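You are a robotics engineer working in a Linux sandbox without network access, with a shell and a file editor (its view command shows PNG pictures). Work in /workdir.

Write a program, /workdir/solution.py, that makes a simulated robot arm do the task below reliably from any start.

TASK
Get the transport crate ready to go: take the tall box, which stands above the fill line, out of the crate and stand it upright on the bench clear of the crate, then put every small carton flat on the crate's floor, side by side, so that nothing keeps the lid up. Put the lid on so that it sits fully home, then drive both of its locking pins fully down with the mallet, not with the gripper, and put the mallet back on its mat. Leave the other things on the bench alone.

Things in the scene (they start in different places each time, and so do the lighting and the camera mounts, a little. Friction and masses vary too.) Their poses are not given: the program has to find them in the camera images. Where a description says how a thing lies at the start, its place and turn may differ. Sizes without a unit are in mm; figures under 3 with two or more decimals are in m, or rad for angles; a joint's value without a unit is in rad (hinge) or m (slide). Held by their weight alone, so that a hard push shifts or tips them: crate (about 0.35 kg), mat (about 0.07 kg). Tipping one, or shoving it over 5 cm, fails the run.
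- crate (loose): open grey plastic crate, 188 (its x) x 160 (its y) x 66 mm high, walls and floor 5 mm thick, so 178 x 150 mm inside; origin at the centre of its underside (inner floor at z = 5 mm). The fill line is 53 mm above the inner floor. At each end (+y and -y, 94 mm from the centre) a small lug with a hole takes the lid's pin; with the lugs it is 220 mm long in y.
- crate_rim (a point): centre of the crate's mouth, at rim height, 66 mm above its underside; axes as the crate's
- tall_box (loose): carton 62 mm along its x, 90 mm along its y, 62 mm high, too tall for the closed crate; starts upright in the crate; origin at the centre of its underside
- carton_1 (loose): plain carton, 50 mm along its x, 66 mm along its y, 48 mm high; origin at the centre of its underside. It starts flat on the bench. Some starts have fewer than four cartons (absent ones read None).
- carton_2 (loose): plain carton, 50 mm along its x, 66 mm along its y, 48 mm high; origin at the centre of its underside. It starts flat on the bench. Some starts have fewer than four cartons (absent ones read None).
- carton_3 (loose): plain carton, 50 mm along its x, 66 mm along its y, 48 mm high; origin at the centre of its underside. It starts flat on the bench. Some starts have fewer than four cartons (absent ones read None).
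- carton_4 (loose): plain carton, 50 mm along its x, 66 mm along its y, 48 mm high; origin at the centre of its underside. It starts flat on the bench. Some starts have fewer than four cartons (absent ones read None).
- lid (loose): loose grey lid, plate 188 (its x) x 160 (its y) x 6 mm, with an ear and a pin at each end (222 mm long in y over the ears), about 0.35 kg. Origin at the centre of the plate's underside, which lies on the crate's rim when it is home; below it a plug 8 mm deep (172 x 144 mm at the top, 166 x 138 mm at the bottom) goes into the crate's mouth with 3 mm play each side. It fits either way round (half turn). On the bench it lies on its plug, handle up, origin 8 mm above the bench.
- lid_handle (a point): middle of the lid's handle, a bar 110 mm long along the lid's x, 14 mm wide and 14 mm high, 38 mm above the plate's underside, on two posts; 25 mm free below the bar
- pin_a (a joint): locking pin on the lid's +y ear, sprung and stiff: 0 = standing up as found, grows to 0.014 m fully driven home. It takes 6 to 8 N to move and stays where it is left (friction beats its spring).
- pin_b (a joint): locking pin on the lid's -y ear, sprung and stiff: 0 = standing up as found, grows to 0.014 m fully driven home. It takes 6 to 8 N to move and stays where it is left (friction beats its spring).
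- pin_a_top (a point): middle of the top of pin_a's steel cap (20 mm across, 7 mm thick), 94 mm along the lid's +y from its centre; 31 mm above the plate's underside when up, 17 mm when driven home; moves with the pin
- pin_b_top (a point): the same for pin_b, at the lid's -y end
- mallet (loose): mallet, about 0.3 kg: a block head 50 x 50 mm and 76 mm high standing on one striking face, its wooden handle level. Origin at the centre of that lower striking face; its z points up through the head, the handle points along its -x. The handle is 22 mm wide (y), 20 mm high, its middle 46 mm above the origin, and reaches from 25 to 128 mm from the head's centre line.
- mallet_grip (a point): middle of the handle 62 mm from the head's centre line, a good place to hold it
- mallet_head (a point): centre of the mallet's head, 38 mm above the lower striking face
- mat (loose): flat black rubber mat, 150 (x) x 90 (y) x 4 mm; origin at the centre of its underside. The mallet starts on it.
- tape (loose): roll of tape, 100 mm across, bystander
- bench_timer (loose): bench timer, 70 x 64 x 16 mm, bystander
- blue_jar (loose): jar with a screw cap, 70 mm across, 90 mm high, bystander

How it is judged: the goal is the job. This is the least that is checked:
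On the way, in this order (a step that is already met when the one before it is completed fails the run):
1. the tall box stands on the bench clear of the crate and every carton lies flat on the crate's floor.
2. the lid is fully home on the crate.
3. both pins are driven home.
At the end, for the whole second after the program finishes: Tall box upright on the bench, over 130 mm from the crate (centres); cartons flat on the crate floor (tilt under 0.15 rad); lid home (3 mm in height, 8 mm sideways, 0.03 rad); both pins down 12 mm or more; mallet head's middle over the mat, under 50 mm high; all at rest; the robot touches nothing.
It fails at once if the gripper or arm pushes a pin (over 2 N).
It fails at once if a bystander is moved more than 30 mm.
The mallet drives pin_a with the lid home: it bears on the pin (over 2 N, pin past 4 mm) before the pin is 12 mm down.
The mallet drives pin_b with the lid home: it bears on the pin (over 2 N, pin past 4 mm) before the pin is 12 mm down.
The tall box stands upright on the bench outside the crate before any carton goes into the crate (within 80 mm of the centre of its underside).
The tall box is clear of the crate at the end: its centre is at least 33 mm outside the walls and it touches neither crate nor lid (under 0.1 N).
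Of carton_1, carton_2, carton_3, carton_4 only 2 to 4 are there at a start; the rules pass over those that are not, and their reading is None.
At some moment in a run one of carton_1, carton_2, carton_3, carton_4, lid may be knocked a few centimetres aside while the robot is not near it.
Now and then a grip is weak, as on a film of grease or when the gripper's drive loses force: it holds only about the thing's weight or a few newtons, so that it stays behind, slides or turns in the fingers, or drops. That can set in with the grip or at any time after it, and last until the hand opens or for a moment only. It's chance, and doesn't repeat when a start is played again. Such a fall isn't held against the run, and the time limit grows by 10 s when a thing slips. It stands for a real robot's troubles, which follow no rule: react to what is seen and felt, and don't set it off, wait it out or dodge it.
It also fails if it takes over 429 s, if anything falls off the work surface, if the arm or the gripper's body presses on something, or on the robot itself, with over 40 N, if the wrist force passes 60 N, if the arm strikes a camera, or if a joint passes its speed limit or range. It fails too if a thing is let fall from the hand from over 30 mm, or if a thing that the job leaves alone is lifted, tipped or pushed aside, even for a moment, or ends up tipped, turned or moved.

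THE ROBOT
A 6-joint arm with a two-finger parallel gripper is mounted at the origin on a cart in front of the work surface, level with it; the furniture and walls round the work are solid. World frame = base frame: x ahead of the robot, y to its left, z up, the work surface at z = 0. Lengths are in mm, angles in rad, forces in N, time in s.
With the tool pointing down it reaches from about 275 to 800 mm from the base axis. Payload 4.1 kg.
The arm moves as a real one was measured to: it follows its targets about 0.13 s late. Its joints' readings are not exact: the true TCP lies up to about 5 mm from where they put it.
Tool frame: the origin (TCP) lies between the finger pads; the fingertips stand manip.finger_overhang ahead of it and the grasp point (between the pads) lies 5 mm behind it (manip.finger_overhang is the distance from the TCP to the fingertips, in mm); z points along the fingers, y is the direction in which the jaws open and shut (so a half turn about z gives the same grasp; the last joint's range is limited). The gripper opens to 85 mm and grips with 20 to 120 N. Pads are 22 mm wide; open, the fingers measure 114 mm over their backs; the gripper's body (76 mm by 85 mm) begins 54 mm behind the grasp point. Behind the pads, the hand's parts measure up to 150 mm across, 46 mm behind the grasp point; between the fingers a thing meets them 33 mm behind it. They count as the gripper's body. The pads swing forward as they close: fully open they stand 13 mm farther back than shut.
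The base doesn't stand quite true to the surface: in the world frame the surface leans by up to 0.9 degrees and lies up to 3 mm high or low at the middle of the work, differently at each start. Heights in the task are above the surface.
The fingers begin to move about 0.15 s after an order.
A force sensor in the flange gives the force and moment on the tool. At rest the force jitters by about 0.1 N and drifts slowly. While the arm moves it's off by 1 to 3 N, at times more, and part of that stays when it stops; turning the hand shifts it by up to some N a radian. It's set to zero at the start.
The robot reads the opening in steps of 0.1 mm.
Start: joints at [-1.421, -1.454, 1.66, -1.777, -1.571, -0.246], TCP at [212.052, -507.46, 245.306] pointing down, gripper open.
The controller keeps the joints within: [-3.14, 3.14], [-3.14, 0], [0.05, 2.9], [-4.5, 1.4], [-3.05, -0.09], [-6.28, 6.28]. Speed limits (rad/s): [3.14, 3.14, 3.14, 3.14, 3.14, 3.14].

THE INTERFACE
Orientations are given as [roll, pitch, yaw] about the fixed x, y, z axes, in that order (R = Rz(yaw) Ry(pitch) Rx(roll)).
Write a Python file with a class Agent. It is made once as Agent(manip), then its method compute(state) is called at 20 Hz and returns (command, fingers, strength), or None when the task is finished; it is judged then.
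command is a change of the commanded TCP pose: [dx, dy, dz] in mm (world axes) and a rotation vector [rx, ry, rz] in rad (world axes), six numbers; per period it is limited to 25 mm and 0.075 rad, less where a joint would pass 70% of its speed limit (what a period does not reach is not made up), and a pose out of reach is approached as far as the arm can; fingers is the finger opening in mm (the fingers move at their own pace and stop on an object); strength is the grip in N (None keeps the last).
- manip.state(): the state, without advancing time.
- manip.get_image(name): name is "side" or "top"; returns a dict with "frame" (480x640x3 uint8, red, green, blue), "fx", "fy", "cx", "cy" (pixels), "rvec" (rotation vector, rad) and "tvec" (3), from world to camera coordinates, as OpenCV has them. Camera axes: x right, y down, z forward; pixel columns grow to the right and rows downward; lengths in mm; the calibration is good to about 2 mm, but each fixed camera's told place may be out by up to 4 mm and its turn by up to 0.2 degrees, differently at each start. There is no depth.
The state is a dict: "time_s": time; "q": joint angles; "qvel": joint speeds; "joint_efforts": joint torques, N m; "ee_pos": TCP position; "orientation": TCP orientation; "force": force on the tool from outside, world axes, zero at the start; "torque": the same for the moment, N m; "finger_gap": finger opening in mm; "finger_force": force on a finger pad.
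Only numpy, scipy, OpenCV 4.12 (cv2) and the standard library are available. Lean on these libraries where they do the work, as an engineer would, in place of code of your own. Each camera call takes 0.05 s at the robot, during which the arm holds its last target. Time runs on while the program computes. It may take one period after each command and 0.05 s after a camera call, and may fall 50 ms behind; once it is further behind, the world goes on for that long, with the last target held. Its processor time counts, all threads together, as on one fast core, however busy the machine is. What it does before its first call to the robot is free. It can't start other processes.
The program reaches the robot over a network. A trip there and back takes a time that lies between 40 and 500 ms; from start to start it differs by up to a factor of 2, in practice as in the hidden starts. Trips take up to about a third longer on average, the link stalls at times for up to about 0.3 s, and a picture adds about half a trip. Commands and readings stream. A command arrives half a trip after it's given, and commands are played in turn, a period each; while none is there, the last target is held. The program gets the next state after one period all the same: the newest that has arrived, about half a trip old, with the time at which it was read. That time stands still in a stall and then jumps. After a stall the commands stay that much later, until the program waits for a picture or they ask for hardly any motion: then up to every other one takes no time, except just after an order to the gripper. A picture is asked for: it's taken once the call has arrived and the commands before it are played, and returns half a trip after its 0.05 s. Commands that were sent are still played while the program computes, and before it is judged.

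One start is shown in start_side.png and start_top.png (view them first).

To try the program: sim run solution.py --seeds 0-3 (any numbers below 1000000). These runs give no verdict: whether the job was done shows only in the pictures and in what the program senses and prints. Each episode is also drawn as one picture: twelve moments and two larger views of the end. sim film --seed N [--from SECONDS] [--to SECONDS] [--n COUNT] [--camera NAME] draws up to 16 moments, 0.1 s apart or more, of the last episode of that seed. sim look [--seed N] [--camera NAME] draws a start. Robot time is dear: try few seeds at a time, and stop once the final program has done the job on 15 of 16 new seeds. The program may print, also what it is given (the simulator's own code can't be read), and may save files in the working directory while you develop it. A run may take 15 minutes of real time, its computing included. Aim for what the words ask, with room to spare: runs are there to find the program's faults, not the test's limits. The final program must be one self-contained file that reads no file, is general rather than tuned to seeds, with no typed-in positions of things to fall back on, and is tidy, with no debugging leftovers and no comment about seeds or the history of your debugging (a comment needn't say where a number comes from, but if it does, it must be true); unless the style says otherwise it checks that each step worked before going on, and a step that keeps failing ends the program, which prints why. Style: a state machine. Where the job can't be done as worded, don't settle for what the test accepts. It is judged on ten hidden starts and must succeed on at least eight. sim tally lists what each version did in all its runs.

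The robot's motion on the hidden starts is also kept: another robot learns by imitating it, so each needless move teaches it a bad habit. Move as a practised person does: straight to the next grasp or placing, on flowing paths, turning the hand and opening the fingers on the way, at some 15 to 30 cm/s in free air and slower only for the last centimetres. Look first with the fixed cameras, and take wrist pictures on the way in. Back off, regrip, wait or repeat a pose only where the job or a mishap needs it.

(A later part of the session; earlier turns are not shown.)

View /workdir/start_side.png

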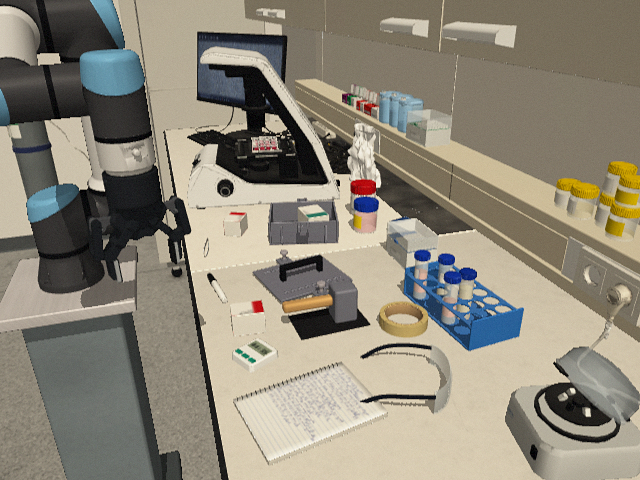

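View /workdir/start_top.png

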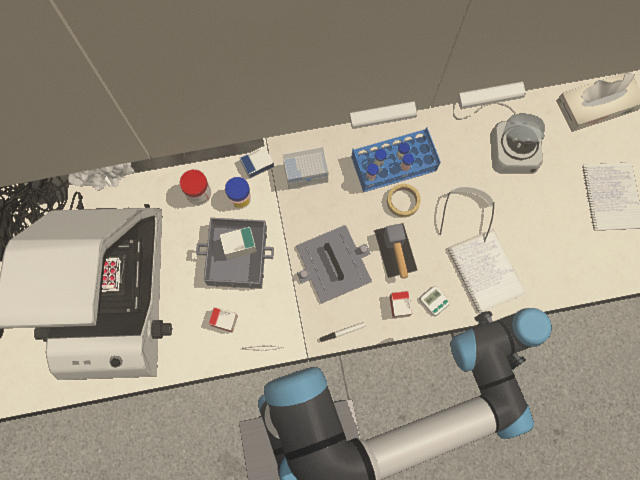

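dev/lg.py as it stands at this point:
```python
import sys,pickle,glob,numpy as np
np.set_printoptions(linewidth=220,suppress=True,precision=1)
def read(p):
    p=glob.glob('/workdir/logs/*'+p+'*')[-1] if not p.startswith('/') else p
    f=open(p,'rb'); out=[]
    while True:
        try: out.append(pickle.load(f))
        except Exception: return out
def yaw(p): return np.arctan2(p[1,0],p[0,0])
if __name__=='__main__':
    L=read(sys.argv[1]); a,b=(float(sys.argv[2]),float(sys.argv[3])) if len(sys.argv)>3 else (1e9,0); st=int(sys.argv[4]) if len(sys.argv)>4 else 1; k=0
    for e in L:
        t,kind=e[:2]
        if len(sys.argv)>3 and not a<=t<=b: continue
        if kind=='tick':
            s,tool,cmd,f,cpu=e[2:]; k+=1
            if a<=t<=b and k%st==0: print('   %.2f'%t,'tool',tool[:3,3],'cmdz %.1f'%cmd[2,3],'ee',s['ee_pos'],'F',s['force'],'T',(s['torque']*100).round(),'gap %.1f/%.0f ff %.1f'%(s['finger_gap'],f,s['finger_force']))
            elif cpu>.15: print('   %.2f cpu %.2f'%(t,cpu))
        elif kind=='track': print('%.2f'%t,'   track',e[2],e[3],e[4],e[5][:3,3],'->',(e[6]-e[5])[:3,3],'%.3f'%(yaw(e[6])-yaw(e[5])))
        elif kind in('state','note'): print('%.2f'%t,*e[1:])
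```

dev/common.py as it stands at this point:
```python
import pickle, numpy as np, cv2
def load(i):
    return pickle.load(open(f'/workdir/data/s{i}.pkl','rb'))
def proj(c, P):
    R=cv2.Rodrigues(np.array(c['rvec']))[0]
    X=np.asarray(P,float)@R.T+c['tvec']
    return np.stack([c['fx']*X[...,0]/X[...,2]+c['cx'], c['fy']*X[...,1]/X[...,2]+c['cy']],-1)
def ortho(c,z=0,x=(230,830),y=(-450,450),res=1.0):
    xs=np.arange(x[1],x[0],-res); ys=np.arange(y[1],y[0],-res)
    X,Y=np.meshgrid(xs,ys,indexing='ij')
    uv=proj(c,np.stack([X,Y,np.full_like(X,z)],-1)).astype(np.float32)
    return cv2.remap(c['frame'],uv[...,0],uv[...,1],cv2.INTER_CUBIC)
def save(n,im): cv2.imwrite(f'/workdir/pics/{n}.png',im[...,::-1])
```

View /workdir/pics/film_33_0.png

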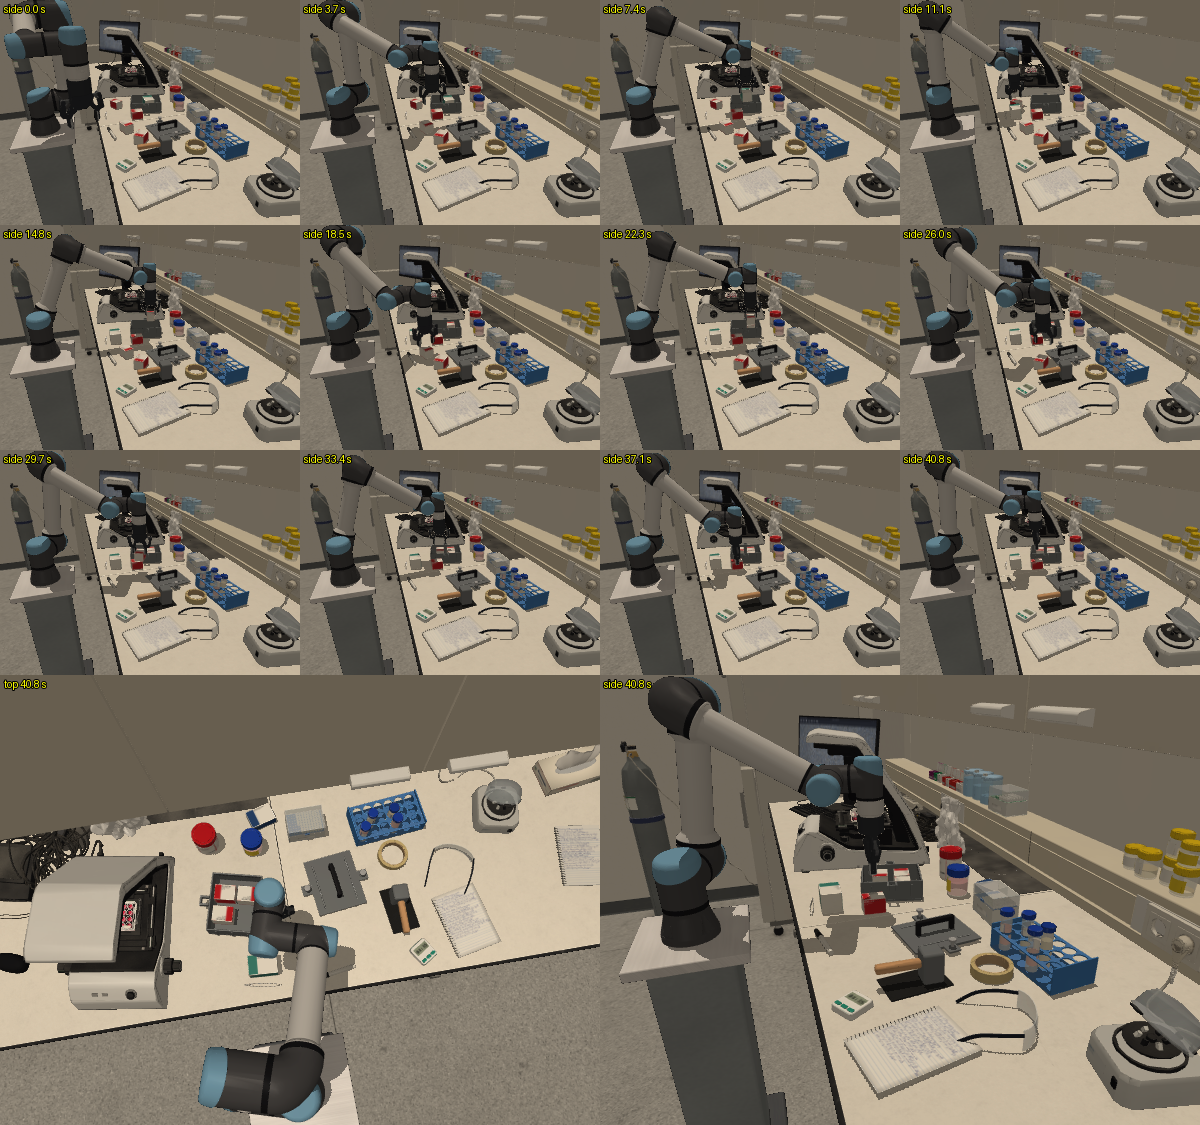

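```bash
cd /workdir/dev; cat > replay.py <<'E'
from lg import read,glob,np
from common import save
import time
exec(open('/workdir/solution.py').read())
SH={s.name:s for s in (CRATE,LID,CARTON,TALL_BOX,MAT,MALLET)}
def looks(p):
    """yield (time, state, views, things, job, cal) for each look in a log"""
    L=read(p); cal=Calibration(); imgs=[]; st=None
    for e in L:
        if e[1]=='state': st=e[2]
        if e[1]=='img': imgs.append(e); cal.tell(e[2],e[3])
        if e[1]=='scene':
            cal.errors=e[2]; s=imgs[-1][4]; fr=cal.frames(s['q'])
            V=[View(i[2],i[3]['frame'],cal.camera(i[2]),arm_solid(fr,s['finger_gap'])) for i in imgs]; imgs=[]
            yield e[0],st,V,[Thing(SH[n],p) for n,p in e[3]],e[4],cal,fr[-1]
def draw(view,things,centre,half=(50,50),k=4,only=None):
    u,v=view.camera.project(centre).astype(int); a,b,c,e=v-half[1],v+half[1],u-half[0],u+half[0]
    im=cv2.resize(np.clip(np.pad(view.rgb,((200,200),(200,200),(0,0)))[a+200:b+200,c+200:e+200]*225,0,255).astype(np.uint8),None,fx=k,fy=k,interpolation=0)
    for t in only or things:
        E=Edges(view,t.shape,t.pose,[o for o in things if o is not t])
        if len(E.points)==0: continue
        p,n=E.in_picture(t.pose); off,w,_,_=E.measure(t.pose,1.5)
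        for pp,o,ww in zip(p,off,w):
            cv2.circle(im,tuple(np.round((pp-[c,a]+.5)*k-.5).astype(int)),1,(0,255,0) if ww>.05 and abs(o)<.8 else (255,0,255),-1)
    return im
def grid(ims,n):
    ims=ims+[ims[0]*0]*(-len(ims)%n)
    return np.vstack([np.hstack(ims[j:j+n]) for j in range(0,len(ims),n)])
E
cat > t_hand.py <<'E'
from replay import *
import sys
np.set_printoptions(precision=2)
ims=[]
for p in sys.argv[1:]:
  for t,st,V,things,job,cal,tool in looks(p):
    if job and job[2]:
        th=min([x for x in things if x.shape.name==job[0]],key=lambda x:np.linalg.norm(x.middle-tool[:3,3]))
        f=refine(th.shape,th.pose,V,[o for o in things if o is not th],freedom=[2]); 
        print(t,job[0],'%.2f %.0f'%(f.score,f.expected),(f.pose-th.pose)[:3,3])
        ims.append(draw(V[0],things,th.middle,(55,45),4,[th]))
save('h',grid(ims,4))
E
export OMP_NUM_THREADS=1 OPENBLAS_NUM_THREADS=1; python3 t_hand.py 171_744 171_683 051_114
```

View /workdir/pics/h.png

```text
8.775 tall box 0.76 68 [0.   0.   0.73]
14.8 carton 0.61 53 [0.   0.   0.96]
22.7 carton 0.77 44 [0.   0.   0.28]
31.1833 carton 0.70 43 [0.   0.   0.85]
39.3333 carton 0.08 85 [0.   0.   3.36]
7.6833 tall box 0.79 58 [ 0.    0.   -0.21]
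14.1917 carton 0.92 47 [0.   0.   1.05]
21.0167 carton 0.84 44 [0.   0.   1.14]
28.9167 lid 0.79 62 [0.   0.   0.64]
34.7417 mallet 0.83 37 [ 0.    0.   -1.58]
41.025 mallet 0.90 47 [ 0.    0.   -0.79]
47.6 mallet 0.86 24 [ 0.    0.   -0.68]
10.4 tall box 0.82 95 [0.   0.   0.46]
```

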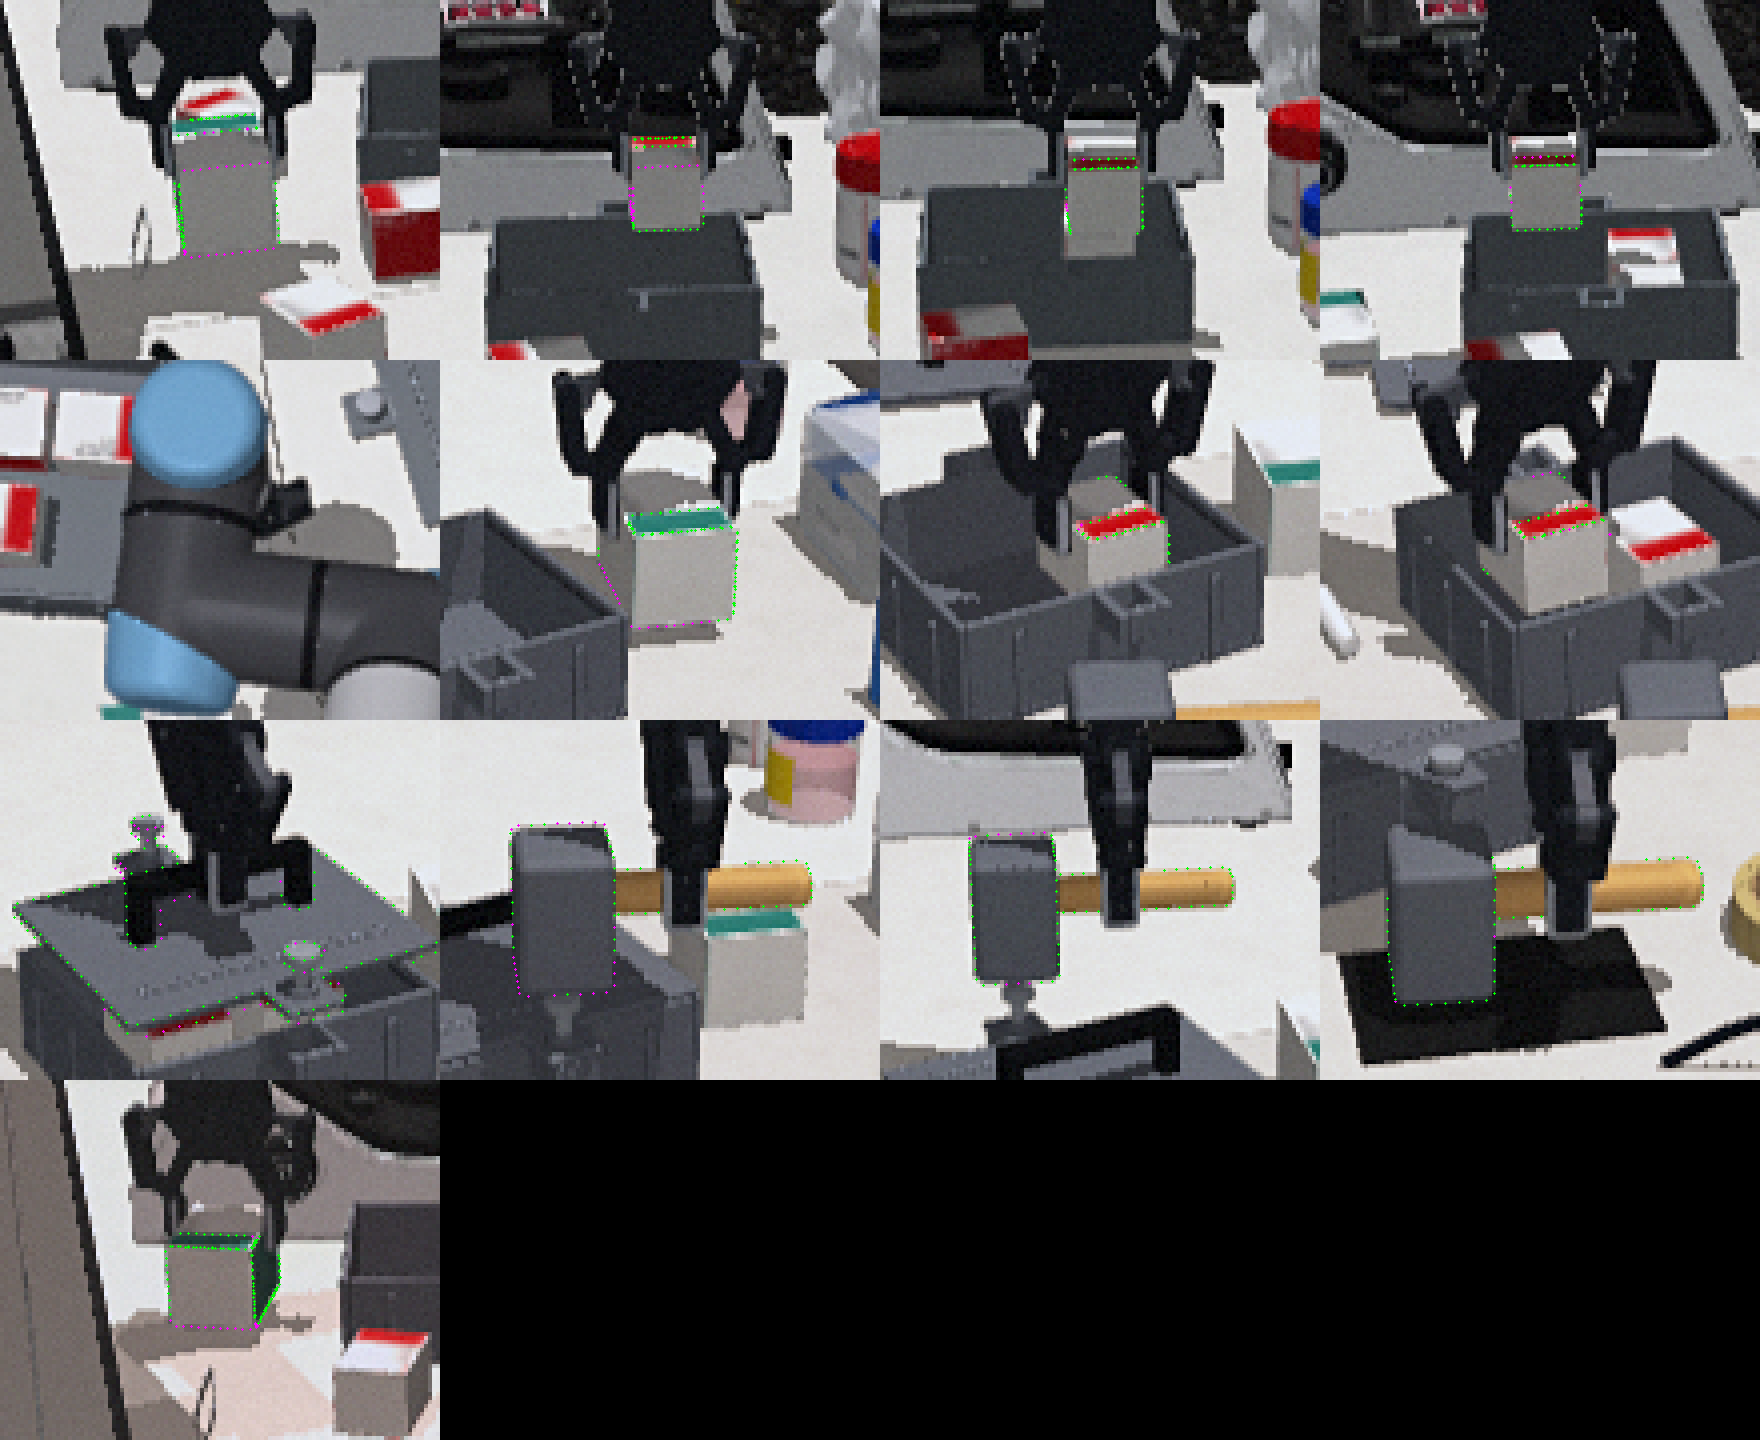

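```bash
cd /workdir; ls parts dev logs; wc -l parts/*; sim tally; sed -n '/^class Edges/,/^def picture_shift/p' parts/b_vision.py
```

```text
dev:
all.pkl
capfit.pkl
capfit.py
capture.py
common.py
lg.py
logged.py
probe.py
replay.py
t_cal.py
t_hand.py
t_plan.py
t_vis.py
v1.py
v2.py
v3.py
v4.py
wrap.py
x_push.py

logs:
1799219862_269.pkl
1799219862_926.pkl
1799220051_114.pkl
1799220051_356.pkl
1799220051_876.pkl
1799220171_683.pkl
1799220171_744.pkl

parts:
a_geometry.py
b_vision.py
c_scene.py
d_plan.py
e_agent.py
  288 parts/a_geometry.py
  320 parts/b_vision.py
  189 parts/c_scene.py
  201 parts/d_plan.py
  214 parts/e_agent.py
 1212 total
version 1, dev/capture.py: 4 runs, on seeds 0-3; peak wrist force 0 N, highest fall 0 mm, largest shift of a thing to be left alone 0 mm
version 2, dev/capture.py: 16 runs, on seeds 4-19; peak wrist force 0 N, highest fall 0 mm, largest shift of a thing to be left alone 0 mm
version 3, dev/probe.py: 3 runs, on seeds 0-2; peak wrist force 62 N, highest fall 0 mm, largest shift of a thing to be left alone 0 mm
version 4, dev/probe.py: 3 runs, on seeds 0-2; peak wrist force 50 N, highest fall 0 mm, largest shift of a thing to be left alone 0 mm
version 5, dev/logged.py: 2 runs, on seeds 0-1; peak wrist force 5 N, highest fall 1 mm, largest shift of a thing to be left alone 0 mm
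version 6, dev/logged.py: 3 runs, on seeds 2-4; peak wrist force 60 N, highest fall 0 mm, largest shift of a thing to be left alone 0 mm
version 7, dev/logged.py: 2 runs, on seeds 0-1; peak wrist force 18 N, highest fall 1 mm, largest shift of a thing to be left alone 0 mm
The program as it stands hasn't run.
class Edges:
    """A thing's edge points that show in one view, and the colour steps expected across them."""

    def __init__(self, view, shape, pose, others):
        self.view, camera = view, view.camera
        world = Solid.union([shape.solid.at(pose), view.arm] + [thing.solid for thing in others])
        self.points, self.directions = shape.points, shape.directions
        towards = apply(pose, self.points) - camera.eye
        keep = world.trace(camera.eye, unit(towards))[0] > np.linalg.norm(towards, axis=1) - 1
        self.points, self.directions = self.points[keep], self.directions[keep]
        self.taps = np.zeros((0, len(TAP_OFFSETS) - 1, 3))
        if keep.any():
            pixels, normals = self.in_picture(pose)
            rays = camera.rays(pixels[:, None] + TAP_OFFSETS[:, None] * normals[:, None])
            colours = world.trace(camera.eye, rays.reshape(-1, 3))[1].reshape(rays.shape)
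            taps = np.diff(colours @ TONES.T, axis=1)
            keep = np.isfinite(taps).all((1, 2)) & (np.linalg.norm(taps[:, 3], axis=1) > 0.15)
            self.points, self.directions, self.taps = self.points[keep], self.directions[keep], taps[keep]
        self.step = self.taps[:, 2:5].sum(1)
        self.weight = np.minimum(np.linalg.norm(self.step, axis=1), 0.8)

    def in_picture(self, pose):
        pixels = self.view.camera.project(apply(pose, self.points))
        along = self.view.camera.project(apply(pose, self.points + self.directions)) - pixels
        return pixels, unit(along[:, ::-1] * [1, -1])

    def coarse_support(self, pose, shifts):
        """Edge support for the pose under each of many level shifts."""
        some = slice(None, None, max(1, len(self.points) // 90))
        pixels, normals = (values[some] for values in self.in_picture(pose))
        points = apply(pose, self.points[some])
        rates = [self.view.camera.project(points + axis) - pixels for axis in np.eye(3)[:2]]
        moved = pixels + np.tensordot(shifts, rates, 1)
        step = self.step[some] / ((self.step[some] ** 2).sum(1, keepdims=True) + 1e-3)
        response = sum(np.einsum("snc,nc->sn", sample(slope, moved), (step * n[:, None]).astype(np.float32))
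                       for slope, n in zip(self.view.slopes, normals.T))
        return np.clip(response, -0.2, 0.7) @ self.weight[some] * some.step

    def measure(self, pose, reach):
        """Offsets of the edges found, their weights, and their rates for a shift and a turn."""
        pixels, normals = self.in_picture(pose)
        offsets, strength = edge_offsets(self.view, pixels, normals, self.taps, reach)
        points = apply(pose, self.points)
        rates = np.stack([((self.view.camera.project(points + axis) - pixels) * normals).sum(1)
                          for axis in np.eye(3)], 1)
        weights = self.weight * np.clip((strength - 0.1) / 0.3, 0, 1)
        return offsets, weights, np.c_[rates, np.cross(points - pose[:3, 3], rates)], normals


def robust_solve(rates, offsets, weights, scale, damping):
    """Damped least squares with Cauchy weights."""
    step = np.zeros(rates.shape[1])
    for widen in (2, 1.4, 1, 1):
        w = weights / (1 + ((offsets - rates @ step) / (scale * widen)) ** 2)
        step = np.linalg.solve(rates.T @ (rates * w[:, None]) + np.diag(damping), rates.T @ (w * offsets))
    return step


class Fit(namedtuple("Fit", "pose expected evidence")):
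    """A pose, the amount of edge that should show there, and the amount that does."""

    @property
    def score(self):
        return self.evidence / (self.expected + 2)


LEVEL, FREE = [0, 1, 5], [0, 1, 2, 3, 4, 5]
DAMPING = np.array([.003, .003, .003, 10, 10, 10])


def visible_edges(shape, pose, views, others):
    edges = (Edges(view, shape, pose, others) for view in views)
    return [e for e in edges if len(e.points) >= 5]


def refine(shape, pose, views, others, freedom=LEVEL, reaches=((3, 2), (1.5, 1.5))):
    """Fit a thing's pose to the views, from a guess that is within a few pixels."""
    for stage in reaches:
        edges = visible_edges(shape, pose, views, others)
        if not edges:
            return Fit(pose, 0.0, 0.0)
        for reach in stage:
            offsets, weights, rates, _ = map(np.concatenate, zip(*(e.measure(pose, reach) for e in edges)))
            step = np.zeros(6)
            step[freedom] = robust_solve(rates[:, freedom], offsets, weights, reach / 3, DAMPING[freedom])
            pose = nudged(pose, step[:3], step[3:])
    found = weights @ np.exp(-((offsets - rates @ step) / 1.2) ** 4)
    return Fit(pose, sum(e.weight.sum() for e in edges), found)


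def best_nearby(shape, guess, views, others, reach, turn, step):
    """The best supported pose on a grid of level shifts and turns about a guess."""
    edges = visible_edges(shape, guess, views, others)
    if not edges:
        return Fit(guess, 0.0, 0.0)
    shifts = np.array(list(product(steps(reach, step), repeat=2)))
    poses = [nudged(guess, 0, UP * yaw) for yaw in steps(turn, 2.5 * step / shape.size.max())]
    support = np.array([sum(e.coarse_support(pose, shifts) for e in edges) for pose in poses])
    k, j = np.unravel_index(support.argmax(), support.shape)
    return Fit(nudged(poses[k], np.r_[shifts[j], 0]), 8 + sum(e.weight.sum() for e in edges), support[k, j])


def search(shape, guesses, views, others, reach, turn):
    """The best fit within a level distance and a turn of any of the guesses."""
    rough = [best_nearby(shape, guess, views, others, reach, turn, 5) for guess in guesses]
    fits = []
    for fit in sorted(rough, key=lambda fit: -fit.score)[:2]:
        fit = best_nearby(shape, fit.pose, views, others, 6, 14 / shape.size.max(), 1.5)
        fits.append(refine(shape, fit.pose, views, others, reaches=((1.5, 1.5),)))
    return max(fits, key=lambda fit: fit.score)


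def picture_shift(view, pixels, normals, taps, weights, reach):
```

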